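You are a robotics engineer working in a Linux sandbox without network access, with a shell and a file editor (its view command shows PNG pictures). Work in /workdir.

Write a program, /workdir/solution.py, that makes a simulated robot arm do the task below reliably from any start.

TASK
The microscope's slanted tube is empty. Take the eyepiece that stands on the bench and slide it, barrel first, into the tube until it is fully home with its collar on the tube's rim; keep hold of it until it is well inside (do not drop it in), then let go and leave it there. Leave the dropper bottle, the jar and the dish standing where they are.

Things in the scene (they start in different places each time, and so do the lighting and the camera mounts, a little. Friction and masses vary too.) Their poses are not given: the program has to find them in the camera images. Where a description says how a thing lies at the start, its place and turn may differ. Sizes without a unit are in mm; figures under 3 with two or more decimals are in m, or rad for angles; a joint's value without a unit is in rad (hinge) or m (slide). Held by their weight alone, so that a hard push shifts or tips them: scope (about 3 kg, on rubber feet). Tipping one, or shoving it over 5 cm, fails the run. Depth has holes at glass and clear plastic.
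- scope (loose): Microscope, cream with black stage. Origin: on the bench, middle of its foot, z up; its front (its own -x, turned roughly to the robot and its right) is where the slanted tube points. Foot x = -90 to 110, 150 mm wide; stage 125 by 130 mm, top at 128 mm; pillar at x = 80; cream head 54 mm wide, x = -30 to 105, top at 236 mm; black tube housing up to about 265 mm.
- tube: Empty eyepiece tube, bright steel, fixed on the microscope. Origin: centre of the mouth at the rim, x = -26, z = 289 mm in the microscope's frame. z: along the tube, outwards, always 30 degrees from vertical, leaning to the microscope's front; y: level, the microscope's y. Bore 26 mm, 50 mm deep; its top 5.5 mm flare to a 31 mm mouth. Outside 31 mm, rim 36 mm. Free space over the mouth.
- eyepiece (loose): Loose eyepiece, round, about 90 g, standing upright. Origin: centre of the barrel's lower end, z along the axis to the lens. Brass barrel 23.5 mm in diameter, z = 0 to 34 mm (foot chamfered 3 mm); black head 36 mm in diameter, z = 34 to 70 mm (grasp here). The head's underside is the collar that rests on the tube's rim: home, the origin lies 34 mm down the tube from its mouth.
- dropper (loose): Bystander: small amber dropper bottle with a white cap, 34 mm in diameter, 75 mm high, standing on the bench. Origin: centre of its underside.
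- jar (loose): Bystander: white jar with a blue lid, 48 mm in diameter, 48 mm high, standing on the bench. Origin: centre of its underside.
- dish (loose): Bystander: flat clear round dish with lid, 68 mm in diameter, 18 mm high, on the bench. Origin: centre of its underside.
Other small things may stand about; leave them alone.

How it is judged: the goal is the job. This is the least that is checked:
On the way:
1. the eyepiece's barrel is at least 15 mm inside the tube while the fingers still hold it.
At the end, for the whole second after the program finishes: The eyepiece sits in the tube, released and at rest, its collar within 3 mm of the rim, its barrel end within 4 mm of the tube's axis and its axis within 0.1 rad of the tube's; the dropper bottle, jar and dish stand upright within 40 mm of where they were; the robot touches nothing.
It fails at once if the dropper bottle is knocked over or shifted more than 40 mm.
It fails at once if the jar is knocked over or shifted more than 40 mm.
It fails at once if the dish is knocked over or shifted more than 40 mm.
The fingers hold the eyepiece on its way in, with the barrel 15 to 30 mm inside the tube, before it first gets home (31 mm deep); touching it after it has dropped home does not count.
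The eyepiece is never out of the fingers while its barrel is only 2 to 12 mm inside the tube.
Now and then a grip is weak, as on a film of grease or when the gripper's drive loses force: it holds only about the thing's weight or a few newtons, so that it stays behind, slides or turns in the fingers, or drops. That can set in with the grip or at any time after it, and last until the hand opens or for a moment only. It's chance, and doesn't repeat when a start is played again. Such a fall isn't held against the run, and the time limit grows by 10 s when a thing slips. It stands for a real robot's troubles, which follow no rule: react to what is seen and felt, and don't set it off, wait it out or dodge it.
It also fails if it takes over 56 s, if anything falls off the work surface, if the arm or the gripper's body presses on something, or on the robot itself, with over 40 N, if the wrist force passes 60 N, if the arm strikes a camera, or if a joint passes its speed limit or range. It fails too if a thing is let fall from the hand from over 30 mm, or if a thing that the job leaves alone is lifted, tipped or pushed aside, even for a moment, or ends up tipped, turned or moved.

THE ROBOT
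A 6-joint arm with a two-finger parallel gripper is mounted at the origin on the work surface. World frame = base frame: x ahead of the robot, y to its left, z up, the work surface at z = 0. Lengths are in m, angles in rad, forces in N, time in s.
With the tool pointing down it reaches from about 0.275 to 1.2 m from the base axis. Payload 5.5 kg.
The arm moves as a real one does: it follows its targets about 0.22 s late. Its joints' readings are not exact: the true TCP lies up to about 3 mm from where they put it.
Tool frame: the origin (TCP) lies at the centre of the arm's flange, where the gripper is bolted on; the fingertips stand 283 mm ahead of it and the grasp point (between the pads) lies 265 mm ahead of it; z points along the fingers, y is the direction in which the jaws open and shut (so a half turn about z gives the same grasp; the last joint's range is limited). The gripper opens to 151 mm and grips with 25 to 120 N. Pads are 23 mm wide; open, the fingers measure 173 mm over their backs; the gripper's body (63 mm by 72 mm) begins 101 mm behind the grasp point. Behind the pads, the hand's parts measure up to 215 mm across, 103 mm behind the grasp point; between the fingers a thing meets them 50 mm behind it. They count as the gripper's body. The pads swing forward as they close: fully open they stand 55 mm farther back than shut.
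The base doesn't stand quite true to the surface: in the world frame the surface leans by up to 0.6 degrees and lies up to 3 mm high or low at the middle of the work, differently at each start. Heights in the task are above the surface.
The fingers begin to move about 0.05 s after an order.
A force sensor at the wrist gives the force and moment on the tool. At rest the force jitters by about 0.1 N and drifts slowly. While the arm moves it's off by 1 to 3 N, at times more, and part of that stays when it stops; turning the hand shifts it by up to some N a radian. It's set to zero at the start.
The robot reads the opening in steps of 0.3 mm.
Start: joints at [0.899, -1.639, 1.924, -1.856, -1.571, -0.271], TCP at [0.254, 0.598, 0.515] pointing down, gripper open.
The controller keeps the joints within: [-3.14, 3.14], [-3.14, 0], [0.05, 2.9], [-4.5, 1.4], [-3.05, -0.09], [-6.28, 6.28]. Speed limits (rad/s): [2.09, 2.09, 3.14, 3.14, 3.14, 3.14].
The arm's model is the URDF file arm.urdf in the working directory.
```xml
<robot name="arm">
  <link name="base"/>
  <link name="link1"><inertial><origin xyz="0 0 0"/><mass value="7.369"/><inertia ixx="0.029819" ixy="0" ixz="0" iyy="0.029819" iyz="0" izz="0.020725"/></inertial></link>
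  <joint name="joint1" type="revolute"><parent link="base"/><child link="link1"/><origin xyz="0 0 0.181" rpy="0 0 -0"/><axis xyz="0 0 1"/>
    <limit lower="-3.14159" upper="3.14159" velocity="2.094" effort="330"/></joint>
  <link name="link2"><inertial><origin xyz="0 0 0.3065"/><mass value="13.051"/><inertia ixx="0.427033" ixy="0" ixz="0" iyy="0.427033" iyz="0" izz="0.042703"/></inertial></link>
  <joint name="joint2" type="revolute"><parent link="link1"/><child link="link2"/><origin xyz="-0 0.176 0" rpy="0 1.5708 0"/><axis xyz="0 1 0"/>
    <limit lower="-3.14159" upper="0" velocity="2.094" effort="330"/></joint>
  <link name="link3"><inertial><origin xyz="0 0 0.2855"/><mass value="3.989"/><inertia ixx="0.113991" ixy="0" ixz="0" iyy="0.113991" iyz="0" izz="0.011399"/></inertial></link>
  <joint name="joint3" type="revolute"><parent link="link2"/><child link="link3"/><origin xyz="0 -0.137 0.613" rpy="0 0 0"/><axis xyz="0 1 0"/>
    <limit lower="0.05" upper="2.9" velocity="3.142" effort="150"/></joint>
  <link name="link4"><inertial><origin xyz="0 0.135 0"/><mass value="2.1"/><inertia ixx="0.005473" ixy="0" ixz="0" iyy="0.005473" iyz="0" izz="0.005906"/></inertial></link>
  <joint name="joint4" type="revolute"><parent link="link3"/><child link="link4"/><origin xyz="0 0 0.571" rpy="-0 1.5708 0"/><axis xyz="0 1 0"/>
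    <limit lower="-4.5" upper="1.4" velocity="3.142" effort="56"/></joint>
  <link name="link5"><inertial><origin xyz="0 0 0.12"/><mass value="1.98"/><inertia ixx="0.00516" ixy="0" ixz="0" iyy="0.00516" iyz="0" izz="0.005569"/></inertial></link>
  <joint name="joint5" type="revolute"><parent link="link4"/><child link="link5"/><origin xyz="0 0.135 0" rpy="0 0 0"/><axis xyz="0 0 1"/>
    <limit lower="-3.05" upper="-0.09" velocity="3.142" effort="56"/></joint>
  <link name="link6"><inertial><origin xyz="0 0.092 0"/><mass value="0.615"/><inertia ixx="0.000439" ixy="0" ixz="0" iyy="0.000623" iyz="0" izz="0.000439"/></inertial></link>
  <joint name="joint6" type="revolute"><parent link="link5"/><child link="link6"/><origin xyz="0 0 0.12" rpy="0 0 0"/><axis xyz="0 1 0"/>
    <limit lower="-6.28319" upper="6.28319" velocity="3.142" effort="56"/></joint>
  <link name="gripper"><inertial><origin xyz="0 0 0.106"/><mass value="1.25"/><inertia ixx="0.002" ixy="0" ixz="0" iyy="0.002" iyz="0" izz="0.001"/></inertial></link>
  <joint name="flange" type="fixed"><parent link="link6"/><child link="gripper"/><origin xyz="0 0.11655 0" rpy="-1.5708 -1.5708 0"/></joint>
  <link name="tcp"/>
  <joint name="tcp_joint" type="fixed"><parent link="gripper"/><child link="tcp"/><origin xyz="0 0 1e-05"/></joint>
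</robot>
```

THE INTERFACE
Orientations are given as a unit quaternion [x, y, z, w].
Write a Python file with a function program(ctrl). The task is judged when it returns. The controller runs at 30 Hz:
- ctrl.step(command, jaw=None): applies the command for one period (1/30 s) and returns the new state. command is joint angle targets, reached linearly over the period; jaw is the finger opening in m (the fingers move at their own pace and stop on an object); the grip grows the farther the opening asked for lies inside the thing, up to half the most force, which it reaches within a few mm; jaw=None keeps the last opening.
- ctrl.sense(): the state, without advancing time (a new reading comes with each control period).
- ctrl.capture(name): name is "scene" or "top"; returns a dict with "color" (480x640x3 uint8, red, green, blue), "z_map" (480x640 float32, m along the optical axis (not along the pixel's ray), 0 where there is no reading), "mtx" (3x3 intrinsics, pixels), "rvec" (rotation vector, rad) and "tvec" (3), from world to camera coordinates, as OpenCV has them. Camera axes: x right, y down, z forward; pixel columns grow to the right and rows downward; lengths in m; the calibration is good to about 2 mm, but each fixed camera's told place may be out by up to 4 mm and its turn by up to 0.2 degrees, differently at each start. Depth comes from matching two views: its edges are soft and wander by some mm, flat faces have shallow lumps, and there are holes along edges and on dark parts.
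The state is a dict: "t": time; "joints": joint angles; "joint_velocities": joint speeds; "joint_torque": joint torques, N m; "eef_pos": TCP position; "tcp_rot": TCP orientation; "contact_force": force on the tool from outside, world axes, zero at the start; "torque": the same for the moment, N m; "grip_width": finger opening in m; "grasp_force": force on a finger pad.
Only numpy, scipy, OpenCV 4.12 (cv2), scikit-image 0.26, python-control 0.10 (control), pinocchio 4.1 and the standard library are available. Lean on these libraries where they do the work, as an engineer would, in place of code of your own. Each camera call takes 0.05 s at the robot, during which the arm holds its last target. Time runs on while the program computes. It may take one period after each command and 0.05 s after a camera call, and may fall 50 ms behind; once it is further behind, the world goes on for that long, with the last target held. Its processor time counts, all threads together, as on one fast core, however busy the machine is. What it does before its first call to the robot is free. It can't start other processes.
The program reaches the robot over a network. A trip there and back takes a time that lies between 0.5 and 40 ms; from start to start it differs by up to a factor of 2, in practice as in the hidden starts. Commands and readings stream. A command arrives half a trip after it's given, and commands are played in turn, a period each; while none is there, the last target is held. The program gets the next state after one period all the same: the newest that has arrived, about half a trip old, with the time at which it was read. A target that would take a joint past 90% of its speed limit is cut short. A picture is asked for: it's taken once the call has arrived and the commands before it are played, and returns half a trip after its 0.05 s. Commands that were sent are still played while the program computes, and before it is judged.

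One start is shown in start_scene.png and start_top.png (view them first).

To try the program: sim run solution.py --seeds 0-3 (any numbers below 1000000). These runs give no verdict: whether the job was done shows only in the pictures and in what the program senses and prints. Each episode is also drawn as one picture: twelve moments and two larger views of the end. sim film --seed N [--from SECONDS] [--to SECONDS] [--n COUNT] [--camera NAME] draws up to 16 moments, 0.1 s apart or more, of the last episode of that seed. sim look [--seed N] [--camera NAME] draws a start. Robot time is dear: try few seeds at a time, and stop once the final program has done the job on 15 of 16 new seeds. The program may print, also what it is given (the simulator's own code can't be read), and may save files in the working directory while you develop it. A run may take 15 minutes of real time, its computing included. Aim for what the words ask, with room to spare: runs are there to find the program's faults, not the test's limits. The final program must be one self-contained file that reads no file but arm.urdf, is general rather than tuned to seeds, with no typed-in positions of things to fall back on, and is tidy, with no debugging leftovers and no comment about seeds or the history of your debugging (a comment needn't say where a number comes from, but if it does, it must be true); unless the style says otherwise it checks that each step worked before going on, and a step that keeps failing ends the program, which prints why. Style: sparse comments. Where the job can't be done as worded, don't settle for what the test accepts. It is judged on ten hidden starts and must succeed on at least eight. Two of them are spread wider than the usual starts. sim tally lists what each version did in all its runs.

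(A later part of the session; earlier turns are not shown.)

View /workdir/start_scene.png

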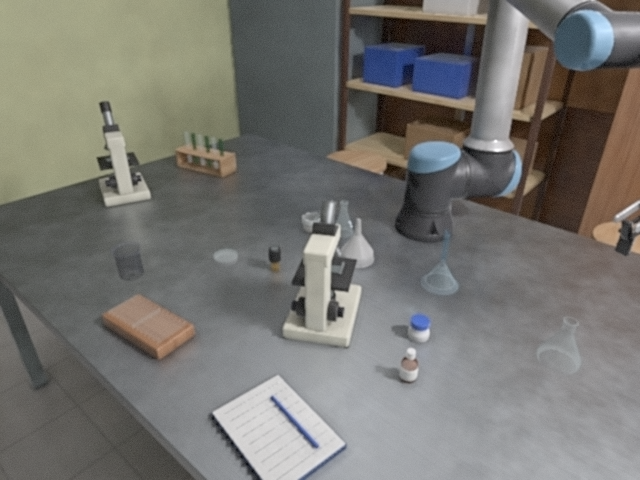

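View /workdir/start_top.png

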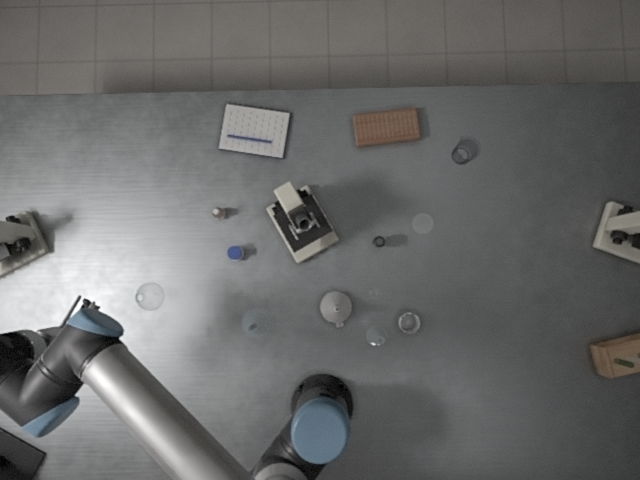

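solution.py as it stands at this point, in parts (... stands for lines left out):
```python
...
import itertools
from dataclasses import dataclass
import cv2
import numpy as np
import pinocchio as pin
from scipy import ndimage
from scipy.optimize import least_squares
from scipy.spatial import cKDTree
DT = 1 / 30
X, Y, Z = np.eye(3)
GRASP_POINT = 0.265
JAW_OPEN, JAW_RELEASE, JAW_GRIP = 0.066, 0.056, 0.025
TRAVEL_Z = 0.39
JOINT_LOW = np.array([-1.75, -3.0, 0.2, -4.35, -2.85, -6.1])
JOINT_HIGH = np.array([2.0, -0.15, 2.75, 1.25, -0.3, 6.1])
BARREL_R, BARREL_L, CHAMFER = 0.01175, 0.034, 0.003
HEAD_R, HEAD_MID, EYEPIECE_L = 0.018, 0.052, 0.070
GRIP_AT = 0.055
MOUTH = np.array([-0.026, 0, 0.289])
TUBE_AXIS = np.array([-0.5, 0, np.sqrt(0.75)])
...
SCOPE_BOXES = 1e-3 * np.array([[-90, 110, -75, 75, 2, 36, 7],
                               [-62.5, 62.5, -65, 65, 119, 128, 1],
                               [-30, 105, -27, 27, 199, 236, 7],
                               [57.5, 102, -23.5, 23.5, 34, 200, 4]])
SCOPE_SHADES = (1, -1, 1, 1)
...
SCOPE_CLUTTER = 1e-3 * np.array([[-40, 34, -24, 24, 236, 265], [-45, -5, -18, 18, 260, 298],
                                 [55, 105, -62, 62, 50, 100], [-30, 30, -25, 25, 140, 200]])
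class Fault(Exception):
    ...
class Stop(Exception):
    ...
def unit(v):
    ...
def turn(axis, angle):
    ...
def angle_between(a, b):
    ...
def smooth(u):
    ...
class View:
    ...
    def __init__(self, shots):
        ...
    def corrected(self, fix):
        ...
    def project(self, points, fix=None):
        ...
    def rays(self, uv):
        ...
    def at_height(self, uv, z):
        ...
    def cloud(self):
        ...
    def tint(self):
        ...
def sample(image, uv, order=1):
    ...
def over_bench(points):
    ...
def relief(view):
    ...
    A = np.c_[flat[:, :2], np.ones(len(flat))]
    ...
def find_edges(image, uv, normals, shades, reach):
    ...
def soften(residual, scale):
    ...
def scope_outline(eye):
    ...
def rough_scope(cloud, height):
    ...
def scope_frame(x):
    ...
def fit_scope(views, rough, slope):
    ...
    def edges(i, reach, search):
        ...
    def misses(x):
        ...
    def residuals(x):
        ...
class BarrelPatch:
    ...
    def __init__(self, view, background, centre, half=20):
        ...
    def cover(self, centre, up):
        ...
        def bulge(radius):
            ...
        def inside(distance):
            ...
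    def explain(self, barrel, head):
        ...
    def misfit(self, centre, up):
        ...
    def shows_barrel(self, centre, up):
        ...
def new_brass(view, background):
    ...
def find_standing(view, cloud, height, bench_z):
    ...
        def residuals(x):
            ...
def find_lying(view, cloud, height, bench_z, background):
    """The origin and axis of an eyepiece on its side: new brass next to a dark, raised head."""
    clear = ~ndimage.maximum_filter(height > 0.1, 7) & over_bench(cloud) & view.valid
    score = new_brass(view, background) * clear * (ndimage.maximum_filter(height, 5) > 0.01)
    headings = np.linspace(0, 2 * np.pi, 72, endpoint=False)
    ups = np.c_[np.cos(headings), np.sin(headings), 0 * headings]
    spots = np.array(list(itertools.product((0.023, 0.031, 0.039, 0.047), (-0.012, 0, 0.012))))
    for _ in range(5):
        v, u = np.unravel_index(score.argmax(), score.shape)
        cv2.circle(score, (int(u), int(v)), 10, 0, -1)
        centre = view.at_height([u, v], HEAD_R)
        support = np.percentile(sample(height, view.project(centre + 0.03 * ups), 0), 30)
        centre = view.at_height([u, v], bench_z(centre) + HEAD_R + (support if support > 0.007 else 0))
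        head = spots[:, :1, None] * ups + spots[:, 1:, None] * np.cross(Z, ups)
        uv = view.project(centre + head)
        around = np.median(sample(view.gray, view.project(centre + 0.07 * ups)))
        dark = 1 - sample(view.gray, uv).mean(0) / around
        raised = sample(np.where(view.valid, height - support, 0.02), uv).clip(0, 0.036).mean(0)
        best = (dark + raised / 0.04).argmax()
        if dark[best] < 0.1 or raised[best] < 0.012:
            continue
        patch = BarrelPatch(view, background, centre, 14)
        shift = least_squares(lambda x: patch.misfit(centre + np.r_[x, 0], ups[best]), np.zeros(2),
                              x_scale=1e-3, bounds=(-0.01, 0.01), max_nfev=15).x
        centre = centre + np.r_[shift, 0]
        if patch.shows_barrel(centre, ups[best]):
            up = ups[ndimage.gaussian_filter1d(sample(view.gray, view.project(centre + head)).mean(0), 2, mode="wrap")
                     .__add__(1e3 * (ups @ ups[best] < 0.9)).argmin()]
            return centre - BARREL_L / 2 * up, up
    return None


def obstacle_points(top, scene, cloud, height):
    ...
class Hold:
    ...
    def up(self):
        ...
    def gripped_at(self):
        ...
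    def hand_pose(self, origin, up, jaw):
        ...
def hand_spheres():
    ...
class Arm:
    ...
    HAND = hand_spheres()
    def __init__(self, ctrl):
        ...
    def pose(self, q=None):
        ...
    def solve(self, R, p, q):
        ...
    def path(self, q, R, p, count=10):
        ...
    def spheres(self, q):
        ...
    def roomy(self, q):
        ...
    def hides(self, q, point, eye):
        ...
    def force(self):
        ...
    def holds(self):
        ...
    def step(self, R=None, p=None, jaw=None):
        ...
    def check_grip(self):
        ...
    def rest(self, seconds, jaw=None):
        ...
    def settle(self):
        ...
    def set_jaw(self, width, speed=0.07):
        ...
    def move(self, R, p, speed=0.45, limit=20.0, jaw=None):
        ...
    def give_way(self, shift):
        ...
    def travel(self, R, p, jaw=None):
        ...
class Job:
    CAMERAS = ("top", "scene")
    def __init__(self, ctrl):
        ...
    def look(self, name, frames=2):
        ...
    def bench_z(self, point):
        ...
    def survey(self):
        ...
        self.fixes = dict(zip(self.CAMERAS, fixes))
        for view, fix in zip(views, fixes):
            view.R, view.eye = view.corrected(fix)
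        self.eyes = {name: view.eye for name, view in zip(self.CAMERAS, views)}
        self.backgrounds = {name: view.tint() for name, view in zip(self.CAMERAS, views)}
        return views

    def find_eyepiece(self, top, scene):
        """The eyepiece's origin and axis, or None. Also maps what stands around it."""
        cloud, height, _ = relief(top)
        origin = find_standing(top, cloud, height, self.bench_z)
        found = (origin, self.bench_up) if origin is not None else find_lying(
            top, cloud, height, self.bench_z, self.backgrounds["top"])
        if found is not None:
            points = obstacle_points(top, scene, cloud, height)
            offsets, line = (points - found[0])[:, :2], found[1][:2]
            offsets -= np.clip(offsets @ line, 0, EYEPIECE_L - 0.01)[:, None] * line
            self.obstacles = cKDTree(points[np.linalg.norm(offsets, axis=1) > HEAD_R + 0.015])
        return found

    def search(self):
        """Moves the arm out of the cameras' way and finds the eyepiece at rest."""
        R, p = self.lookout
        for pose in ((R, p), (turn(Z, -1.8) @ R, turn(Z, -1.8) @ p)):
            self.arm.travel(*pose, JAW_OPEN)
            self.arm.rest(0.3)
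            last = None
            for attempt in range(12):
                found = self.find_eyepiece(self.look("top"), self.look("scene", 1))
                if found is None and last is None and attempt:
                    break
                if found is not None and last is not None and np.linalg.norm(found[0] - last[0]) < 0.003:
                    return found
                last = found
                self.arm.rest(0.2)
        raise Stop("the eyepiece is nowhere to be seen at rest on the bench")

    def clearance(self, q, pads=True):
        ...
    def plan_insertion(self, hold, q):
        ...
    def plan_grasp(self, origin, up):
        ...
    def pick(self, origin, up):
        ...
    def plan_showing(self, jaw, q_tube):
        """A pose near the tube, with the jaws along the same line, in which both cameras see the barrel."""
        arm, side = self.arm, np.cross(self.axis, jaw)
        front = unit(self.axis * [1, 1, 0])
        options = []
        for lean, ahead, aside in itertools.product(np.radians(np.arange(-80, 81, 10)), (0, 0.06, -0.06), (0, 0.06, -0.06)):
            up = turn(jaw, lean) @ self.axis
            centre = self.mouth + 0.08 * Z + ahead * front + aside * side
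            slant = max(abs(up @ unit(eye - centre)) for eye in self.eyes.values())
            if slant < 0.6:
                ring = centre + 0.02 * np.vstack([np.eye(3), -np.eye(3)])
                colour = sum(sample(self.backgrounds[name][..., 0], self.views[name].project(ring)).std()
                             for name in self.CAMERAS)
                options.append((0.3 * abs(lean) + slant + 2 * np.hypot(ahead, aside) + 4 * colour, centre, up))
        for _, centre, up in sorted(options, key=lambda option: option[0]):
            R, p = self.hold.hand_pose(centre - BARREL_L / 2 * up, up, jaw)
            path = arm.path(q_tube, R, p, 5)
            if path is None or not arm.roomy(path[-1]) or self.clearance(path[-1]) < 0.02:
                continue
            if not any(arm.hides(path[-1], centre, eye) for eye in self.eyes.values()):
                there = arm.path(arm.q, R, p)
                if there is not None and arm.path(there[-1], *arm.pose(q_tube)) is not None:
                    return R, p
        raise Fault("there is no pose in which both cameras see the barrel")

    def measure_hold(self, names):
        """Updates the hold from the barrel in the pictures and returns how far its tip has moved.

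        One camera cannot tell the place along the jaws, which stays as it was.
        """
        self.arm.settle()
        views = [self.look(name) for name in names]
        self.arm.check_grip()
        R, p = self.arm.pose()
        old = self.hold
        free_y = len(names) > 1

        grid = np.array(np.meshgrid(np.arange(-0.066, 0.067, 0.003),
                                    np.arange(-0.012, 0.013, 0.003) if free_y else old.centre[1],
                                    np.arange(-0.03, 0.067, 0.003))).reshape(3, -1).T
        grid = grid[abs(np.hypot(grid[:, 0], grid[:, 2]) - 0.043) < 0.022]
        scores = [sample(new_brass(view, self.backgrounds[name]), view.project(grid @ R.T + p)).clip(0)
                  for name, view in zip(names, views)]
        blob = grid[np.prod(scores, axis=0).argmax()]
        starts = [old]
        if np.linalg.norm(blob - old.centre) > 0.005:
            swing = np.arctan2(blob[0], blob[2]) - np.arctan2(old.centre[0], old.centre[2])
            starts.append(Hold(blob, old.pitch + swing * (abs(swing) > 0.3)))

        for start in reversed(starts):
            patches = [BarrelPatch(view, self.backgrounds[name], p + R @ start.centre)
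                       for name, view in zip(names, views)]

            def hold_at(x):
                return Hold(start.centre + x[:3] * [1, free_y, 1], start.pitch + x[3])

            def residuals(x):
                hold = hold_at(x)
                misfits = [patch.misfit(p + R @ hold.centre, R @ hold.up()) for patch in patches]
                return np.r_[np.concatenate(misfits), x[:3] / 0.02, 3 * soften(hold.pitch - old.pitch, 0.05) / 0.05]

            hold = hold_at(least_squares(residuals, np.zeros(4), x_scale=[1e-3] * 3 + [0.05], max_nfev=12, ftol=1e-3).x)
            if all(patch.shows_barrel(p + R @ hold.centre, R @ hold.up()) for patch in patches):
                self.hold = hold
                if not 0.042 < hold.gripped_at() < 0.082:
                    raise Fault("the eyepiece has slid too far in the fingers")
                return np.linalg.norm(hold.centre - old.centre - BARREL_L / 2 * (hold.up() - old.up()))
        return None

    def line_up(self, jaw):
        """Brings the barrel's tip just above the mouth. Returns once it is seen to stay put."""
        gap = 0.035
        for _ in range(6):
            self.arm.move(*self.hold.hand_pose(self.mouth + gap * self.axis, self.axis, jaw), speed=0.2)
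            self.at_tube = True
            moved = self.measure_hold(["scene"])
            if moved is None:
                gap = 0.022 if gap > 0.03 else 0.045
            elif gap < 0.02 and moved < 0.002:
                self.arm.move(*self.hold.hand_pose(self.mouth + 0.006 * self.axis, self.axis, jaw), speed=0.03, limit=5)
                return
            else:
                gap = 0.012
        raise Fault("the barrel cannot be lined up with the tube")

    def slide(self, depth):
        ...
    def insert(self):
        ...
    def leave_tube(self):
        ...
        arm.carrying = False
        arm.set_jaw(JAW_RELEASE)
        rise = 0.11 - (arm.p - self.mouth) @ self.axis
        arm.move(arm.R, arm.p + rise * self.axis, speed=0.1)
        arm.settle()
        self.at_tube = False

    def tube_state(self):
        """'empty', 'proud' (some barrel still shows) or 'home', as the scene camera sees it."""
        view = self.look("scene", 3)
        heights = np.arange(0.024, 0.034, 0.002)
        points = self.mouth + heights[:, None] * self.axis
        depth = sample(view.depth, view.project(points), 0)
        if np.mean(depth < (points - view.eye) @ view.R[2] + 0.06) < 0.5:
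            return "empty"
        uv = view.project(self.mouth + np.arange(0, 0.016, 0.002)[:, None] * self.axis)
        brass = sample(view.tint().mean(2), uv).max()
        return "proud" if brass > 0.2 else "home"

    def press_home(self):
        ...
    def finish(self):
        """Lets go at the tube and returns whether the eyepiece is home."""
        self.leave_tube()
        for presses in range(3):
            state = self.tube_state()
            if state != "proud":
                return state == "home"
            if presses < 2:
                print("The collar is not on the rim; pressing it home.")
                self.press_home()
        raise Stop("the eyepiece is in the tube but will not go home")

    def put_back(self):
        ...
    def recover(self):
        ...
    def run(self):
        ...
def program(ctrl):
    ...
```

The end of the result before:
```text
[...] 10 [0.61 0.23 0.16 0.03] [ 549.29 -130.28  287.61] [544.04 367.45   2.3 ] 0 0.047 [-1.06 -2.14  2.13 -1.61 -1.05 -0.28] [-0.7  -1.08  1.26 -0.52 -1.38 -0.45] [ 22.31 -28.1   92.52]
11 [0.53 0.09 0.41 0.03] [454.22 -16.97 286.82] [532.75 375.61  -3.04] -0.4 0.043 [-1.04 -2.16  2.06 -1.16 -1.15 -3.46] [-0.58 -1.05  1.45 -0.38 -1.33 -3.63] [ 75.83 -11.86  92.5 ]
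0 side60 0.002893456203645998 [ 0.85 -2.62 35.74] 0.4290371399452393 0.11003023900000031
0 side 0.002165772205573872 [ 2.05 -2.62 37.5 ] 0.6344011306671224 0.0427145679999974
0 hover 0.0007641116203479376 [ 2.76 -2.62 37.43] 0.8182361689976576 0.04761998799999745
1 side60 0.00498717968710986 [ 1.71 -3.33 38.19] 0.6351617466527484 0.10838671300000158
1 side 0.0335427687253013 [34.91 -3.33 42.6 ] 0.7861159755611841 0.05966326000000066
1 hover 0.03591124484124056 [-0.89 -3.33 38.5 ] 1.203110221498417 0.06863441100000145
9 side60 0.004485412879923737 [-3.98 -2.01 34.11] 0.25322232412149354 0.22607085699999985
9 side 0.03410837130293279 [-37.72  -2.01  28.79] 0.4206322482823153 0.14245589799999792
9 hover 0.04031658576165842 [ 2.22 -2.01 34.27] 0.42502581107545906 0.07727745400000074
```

```bash
cd /workdir; python - <<'E'
t=open('solution.py').read()
t=t.replace("""        blob = grid[np.prod(scores, axis=0).argmax()]
""","""        nearness = 1 - 3 * np.linalg.norm(grid - old.centre, axis=1)
        blob = grid[(np.prod(scores, axis=0) * nearness).argmax()]
""")
t=t.replace("""        for _, centre, up in sorted(options, key=lambda option: option[0]):
            R, p = self.hold""","""        best = np.inf, None
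        for cost, centre, up in sorted(options, key=lambda option: option[0]):
            if cost > best[0]:
                break
            R, p = self.hold""")
t=t.replace("""            if not any(arm.hides(path[-1], centre, eye) for eye in self.eyes.values()):
                there = arm.path(arm.q, R, p)
                if there is not None and arm.path(there[-1], *arm.pose(q_tube)) is not None:
                    return R, p
        raise Fault("there is no pose in which both cameras see the barrel")
""","""            cost += 0.4 * abs(path[-1] - q_tube).max()
            if cost < best[0] and not any(arm.hides(path[-1], centre, eye) for eye in self.eyes.values()):
                there = arm.path(arm.q, R, p)
                if there is not None and arm.path(there[-1], *arm.pose(q_tube)) is not None:
                    best = cost, (R, p)
        if best[1] is None:
            raise Fault("there is no pose in which both cameras see the barrel")
        return best[1]
""")
t=t.replace("""        dark = 1 - sample(view.gray, uv).mean(0) / around
""","""        dark = ndimage.gaussian_filter1d(1 - sample(view.gray, uv).mean(0) / around, 2, mode="wrap")
""")
t=t.replace("""            up = ups[ndimage.gaussian_filter1d(sample(view.gray, view.project(centre + head)).mean(0), 2, mode="wrap")
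                     .__add__(1e3 * (ups @ ups[best] < 0.9)).argmin()]
            return centre - BARREL_L / 2 * up, up
""","""            return centre - BARREL_L / 2 * ups[best], ups[best]
""")
open('solution.py','w').write(t)
E
cat > dev_tail.py <<'E'

# ---- development wrapper
import pickle as _pk, os as _os
np.set_printoptions(linewidth=200,suppress=True,precision=2)
_LOG={'steps':[],'patches':[],'views':[]}
def _wrap(name,after):
    f=getattr(Job,name)
    def g(self,*a,**k):
        _LOG['phase']=name
        r=f(self,*a,**k);after(self,a,r);return r
    setattr(Job,name,g)
def _t(s): return '%5.1f'%s.arm.state['t']
def _h(s): return f"{s.hold.centre*1e3} pitch {np.degrees(s.hold.pitch):.1f} at {s.hold.gripped_at()*1e3:.1f} w {s.arm.state['grip_width']*1e3:.1f} F {s.arm.state['grasp_force']:.0f}"
_wrap('survey',lambda s,a,r:(print(_t(s),'mouth',s.mouth*1e3,'yaw %.2f'%np.arctan2(-s.axis[1],-s.axis[0])),_LOG.update(key='%d_%d'%tuple(np.round(s.mouth[:2]*1e3)),axis=s.axis,mouth=s.mouth)))
_wrap('find_eyepiece',lambda s,a,r:(print(_t(s),'eyepiece',r and (r[0]*1e3,r[1])),_LOG['views'].append(a[0].rgb.astype(np.uint8)) if len(_LOG['views'])<4 else 0))
_wrap('pick',lambda s,a,r:print(_t(s),'picked',_h(s)))
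_wrap('measure_hold',lambda s,a,r:print(_t(s),len(a[0]),'cams',r and round(r*1e3,1),_h(s),_LOG.pop('q','')))
_wrap('tube_state',lambda s,a,r:print(_t(s),r))
_wrap('put_back',lambda s,a,r:print(_t(s),'put back'))
_sl=Job.slide
def _slide(s,d):
    n=len(_LOG['steps']);p0=s.arm.p.copy();_LOG['phase']='slide';r=_sl(s,d);L=_LOG['steps'][n:];F=np.array([l['contact_force'] for l in L]);F-=F[:8].mean(0);ax=F@s.axis;lat=np.linalg.norm(F-ax[:,None]*s.axis,axis=1)
    m=s.arm.p-p0;m-=(m@s.axis)*s.axis;_LOG.setdefault('slides',[]).append((n,len(_LOG['steps'])))
    print(_t(s),'slide depth %.1f'%(r*1e3),'max axial %.1f lat before home %.1f'%(ax.max(),lat[:-14].max()),'side shift (tool)',m@s.arm.R*1e3);return r
Job.slide=_slide
_sb=BarrelPatch.shows_barrel
def _shows(s,c,u):
    b,h=s.cover(c,u);m,br=s.explain(b,h);w=s.explain(0*b,h)[0];uv=s.uv
    _LOG['patches'].append((s.view.rgb[uv[...,1],uv[...,0]],b,h));_LOG['q']=_LOG.get('q','')+' [%.2f %.2f]'%(br,m@m/(w@w));return _sb(s,c,u)
BarrelPatch.shows_barrel=_shows
class _C:
    def __init__(s,c): s.c=c;s.sense=c.sense;s.capture=c.capture;s.jaw=None
    def step(s,q,jaw=None):
        if jaw is not None: s.jaw=jaw
        j=INJECT(s)
        st=s.c.step(q,s.jaw if j is None else j);_LOG['steps'].append(dict(st));return st
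def INJECT(s): return None
_prog=program
def program(ctrl):
    try: _prog(_C(ctrl))
    finally:
        for k in ('top','scene'):
            c=ctrl.capture(k);_LOG['end_'+k]=c
        _pk.dump(_LOG,open('data/run_%s.pkl'%_LOG.get('key'),'wb'))
E
cat > show.py <<'E'
import pickle,glob,os,sys,numpy as np,cv2
import matplotlib; matplotlib.use('Agg'); import matplotlib.pyplot as plt
n=int(sys.argv[1]);fs=sorted(glob.glob('data/run_*.pkl'),key=os.path.getmtime)[-n:]
fig,ax=plt.subplots(n,8,figsize=(24,3*n),squeeze=False)
for r,f in enumerate(fs):
    L=pickle.load(open(f,'rb'))
    for a,(im,b,h) in zip(ax[r,:5],L['patches']): a.imshow(np.clip(im/220,0,1));a.contour(b,[.5],colors='r',linewidths=.7)
    ax[r,0].set_title(f[9:-4])
    c=L['end_scene'];p=cv2.Rodrigues(c['rvec'])[0]@L['mouth']+c['tvec'];u=(c['mtx']@p/p[2]).astype(int);ax[r,5].imshow(c['color'][u[1]-35:u[1]+30,u[0]-32:u[0]+32])
    S=L['steps'];t=[s['t'] for s in S];ax[r,7].plot(t,[s['grip_width']*1e3 for s in S]);ax[r,7].plot(t,[s['grasp_force'] for s in S]);ax[r,7].plot(t,[np.linalg.norm(s['contact_force']) for s in S]);ax[r,7].set_ylim(0,70)
    for i,j in L.get('slides',[]):
        F=np.array([s['contact_force'] for s in S[i:j]]);F-=F[:8].mean(0);A=F@L['axis'];ax[r,6].plot(t[i:j],A,'r');ax[r,6].plot(t[i:j],np.linalg.norm(F-A[:,None]*L['axis'],axis=1),'b')
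plt.tight_layout();plt.savefig('o.png',dpi=80)
E
cat solution.py dev_tail.py > dev.py; sim run dev.py --seeds 0-3; python show.py 4
```

View /workdir/o.png

```text
seed 0: ran (22.82 s, 0.66 s of it while the program computed)
  peaks (forces smoothed over 0.04 s; joint_speed as a share of its limit): {'wrist_N': 9.19, 'joint_speed': 0.54}
  printed:
      0.4 mouth [553.65 -39.82 289.38] yaw 0.33
      0.4 eyepiece (array([527.97, 341.79,   3.64]), array([-0.  , -0.01,  1.  ]))
      8.6 picked [ 0. -0. 38.] pitch 0.0 at 55.0 w 33.4 F 61
     11.1 2 cams 3.0 [ 3.    0.11 39.1 ] pitch -0.6 at 56.1 w 33.4 F 61  [0.38 0.01] [0.41 0.01]
     13.5 1 cams 5.8 [-2.8   0.11 38.5 ] pitch -0.6 at 55.5 w 33.4 F 61  [0.41 0.01]
     14.4 1 cams 0.2 [-2.63  0.11 38.57] pitch -0.6 at 55.6 w 33.4 F 61  [0.41 0.01]
     19.3 slide depth 32.8 max axial 10.2 lat before home 0.6 side shift (tool) [0.02 0.04 0.  ]
     21.4 home
    The eyepiece is home in the tube.
seed 1: ran (22.12 s, 0.56 s of it while the program computed)
  peaks (forces smoothed over 0.04 s; joint_speed as a share of its limit): {'wrist_N': 10.47, 'joint_speed': 0.55}
  printed:
      0.4 mouth [698.68 -78.87 285.34] yaw 1.07
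      0.4 eyepiece (array([422.75, 221.33,  -0.83]), array([ 0.01, -0.  ,  1.  ]))
      8.6 picked [-0.  0. 38.] pitch 0.0 at 55.0 w 33.4 F 61
     11.1 2 cams 4.1 [ 2.4   3.07 39.38] pitch 0.0 at 56.4 w 33.4 F 61  [0.38 0.02] [0.44 0.01]
     13.2 1 cams 3.9 [-0.71  3.07 36.67] pitch 1.0 at 53.7 w 33.4 F 61  [0.40 0.05]
     14.1 1 cams 0.3 [-0.52  3.07 36.64] pitch 1.2 at 53.6 w 33.4 F 61  [0.41 0.03]
     18.6 slide depth 30.7 max axial 11.6 lat before home 0.6 side shift (tool) [ 0.04  0.01 -0.  ]
     20.7 home
    The eyepiece is home in the tube.
seed 2: ran (24.6 s, 0.35 s of it while the program computed)
  peaks (forces smoothed over 0.04 s; joint_speed as a share of its limit): {'wrist_N': 10.24, 'joint_speed': 0.57}
  printed:
      0.4 mouth [603.93  49.35 287.7 ] yaw 0.38
      0.4 eyepiece (array([ 405.17, -223.28,   -4.33]), array([-0.  , -0.01,  1.  ]))
     10.8 picked [ 0.  0. 38.] pitch 0.0 at 55.0 w 33.4 F 61
     13.2 2 cams 0.4 [-0.43 -0.37 38.11] pitch 0.7 at 55.1 w 33.4 F 61  [0.38 0.02] [0.45 0.01]
     15.4 1 cams 4.3 [ 3.76 -0.37 36.85] pitch 0.5 at 53.9 w 33.4 F 61  [0.43 0.01]
     16.3 1 cams 0.5 [ 3.63 -0.37 36.36] pitch 0.4 at 53.4 w 33.4 F 61  [0.44 0.01]
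     21.1 slide depth 32.5 max axial 11.2 lat before home 0.8 side shift (tool) [-0.05  0.03  0.  ]
     23.1 home
    The eyepiece is home in the tube.
seed 3: ran (22.77 s, 0.62 s of it while the program computed)
  peaks (forces smoothed over 0.04 s; joint_speed as a share of its limit): {'wrist_N': 11.69, 'joint_speed': 0.5}
  printed:
      0.5 mouth [448.04 -12.98 285.58] yaw 0.76
      0.5 eyepiece (array([470.55, 374.13,  -2.85]), array([-0.01, -0.  ,  1.  ]))
      8.5 picked [-0. -0. 38.] pitch 0.0 at 55.0 w 33.4 F 61
     11.0 2 cams 2.8 [ 1.01  0.55 35.69] pitch 1.2 at 52.7 w 33.4 F 61  [0.37 0.01] [0.41 0.26]
     13.4 1 cams 1.2 [ 1.69  0.55 34.59] pitch 0.2 at 51.6 w 33.4 F 61  [0.41 0.04]
     14.3 1 cams 0.7 [ 1.15  0.55 34.59] pitch -0.4 at 51.6 w 33.4 F 61  [0.40 0.03]
     19.2 slide depth 31.4 max axial 12.5 lat before home 3.4 side shift (tool) [-0.25 -0.72 -0.  ]
     21.3 home
    The eyepiece is home in the tube.
seed 0 drawn, picture: /workdir/pics/film_21_0.png
seed 1 drawn, picture: /workdir/pics/film_21_1.png
seed 2 drawn, picture: /workdir/pics/film_21_2.png
seed 3 drawn, picture: /workdir/pics/film_21_3.png
4 run
```

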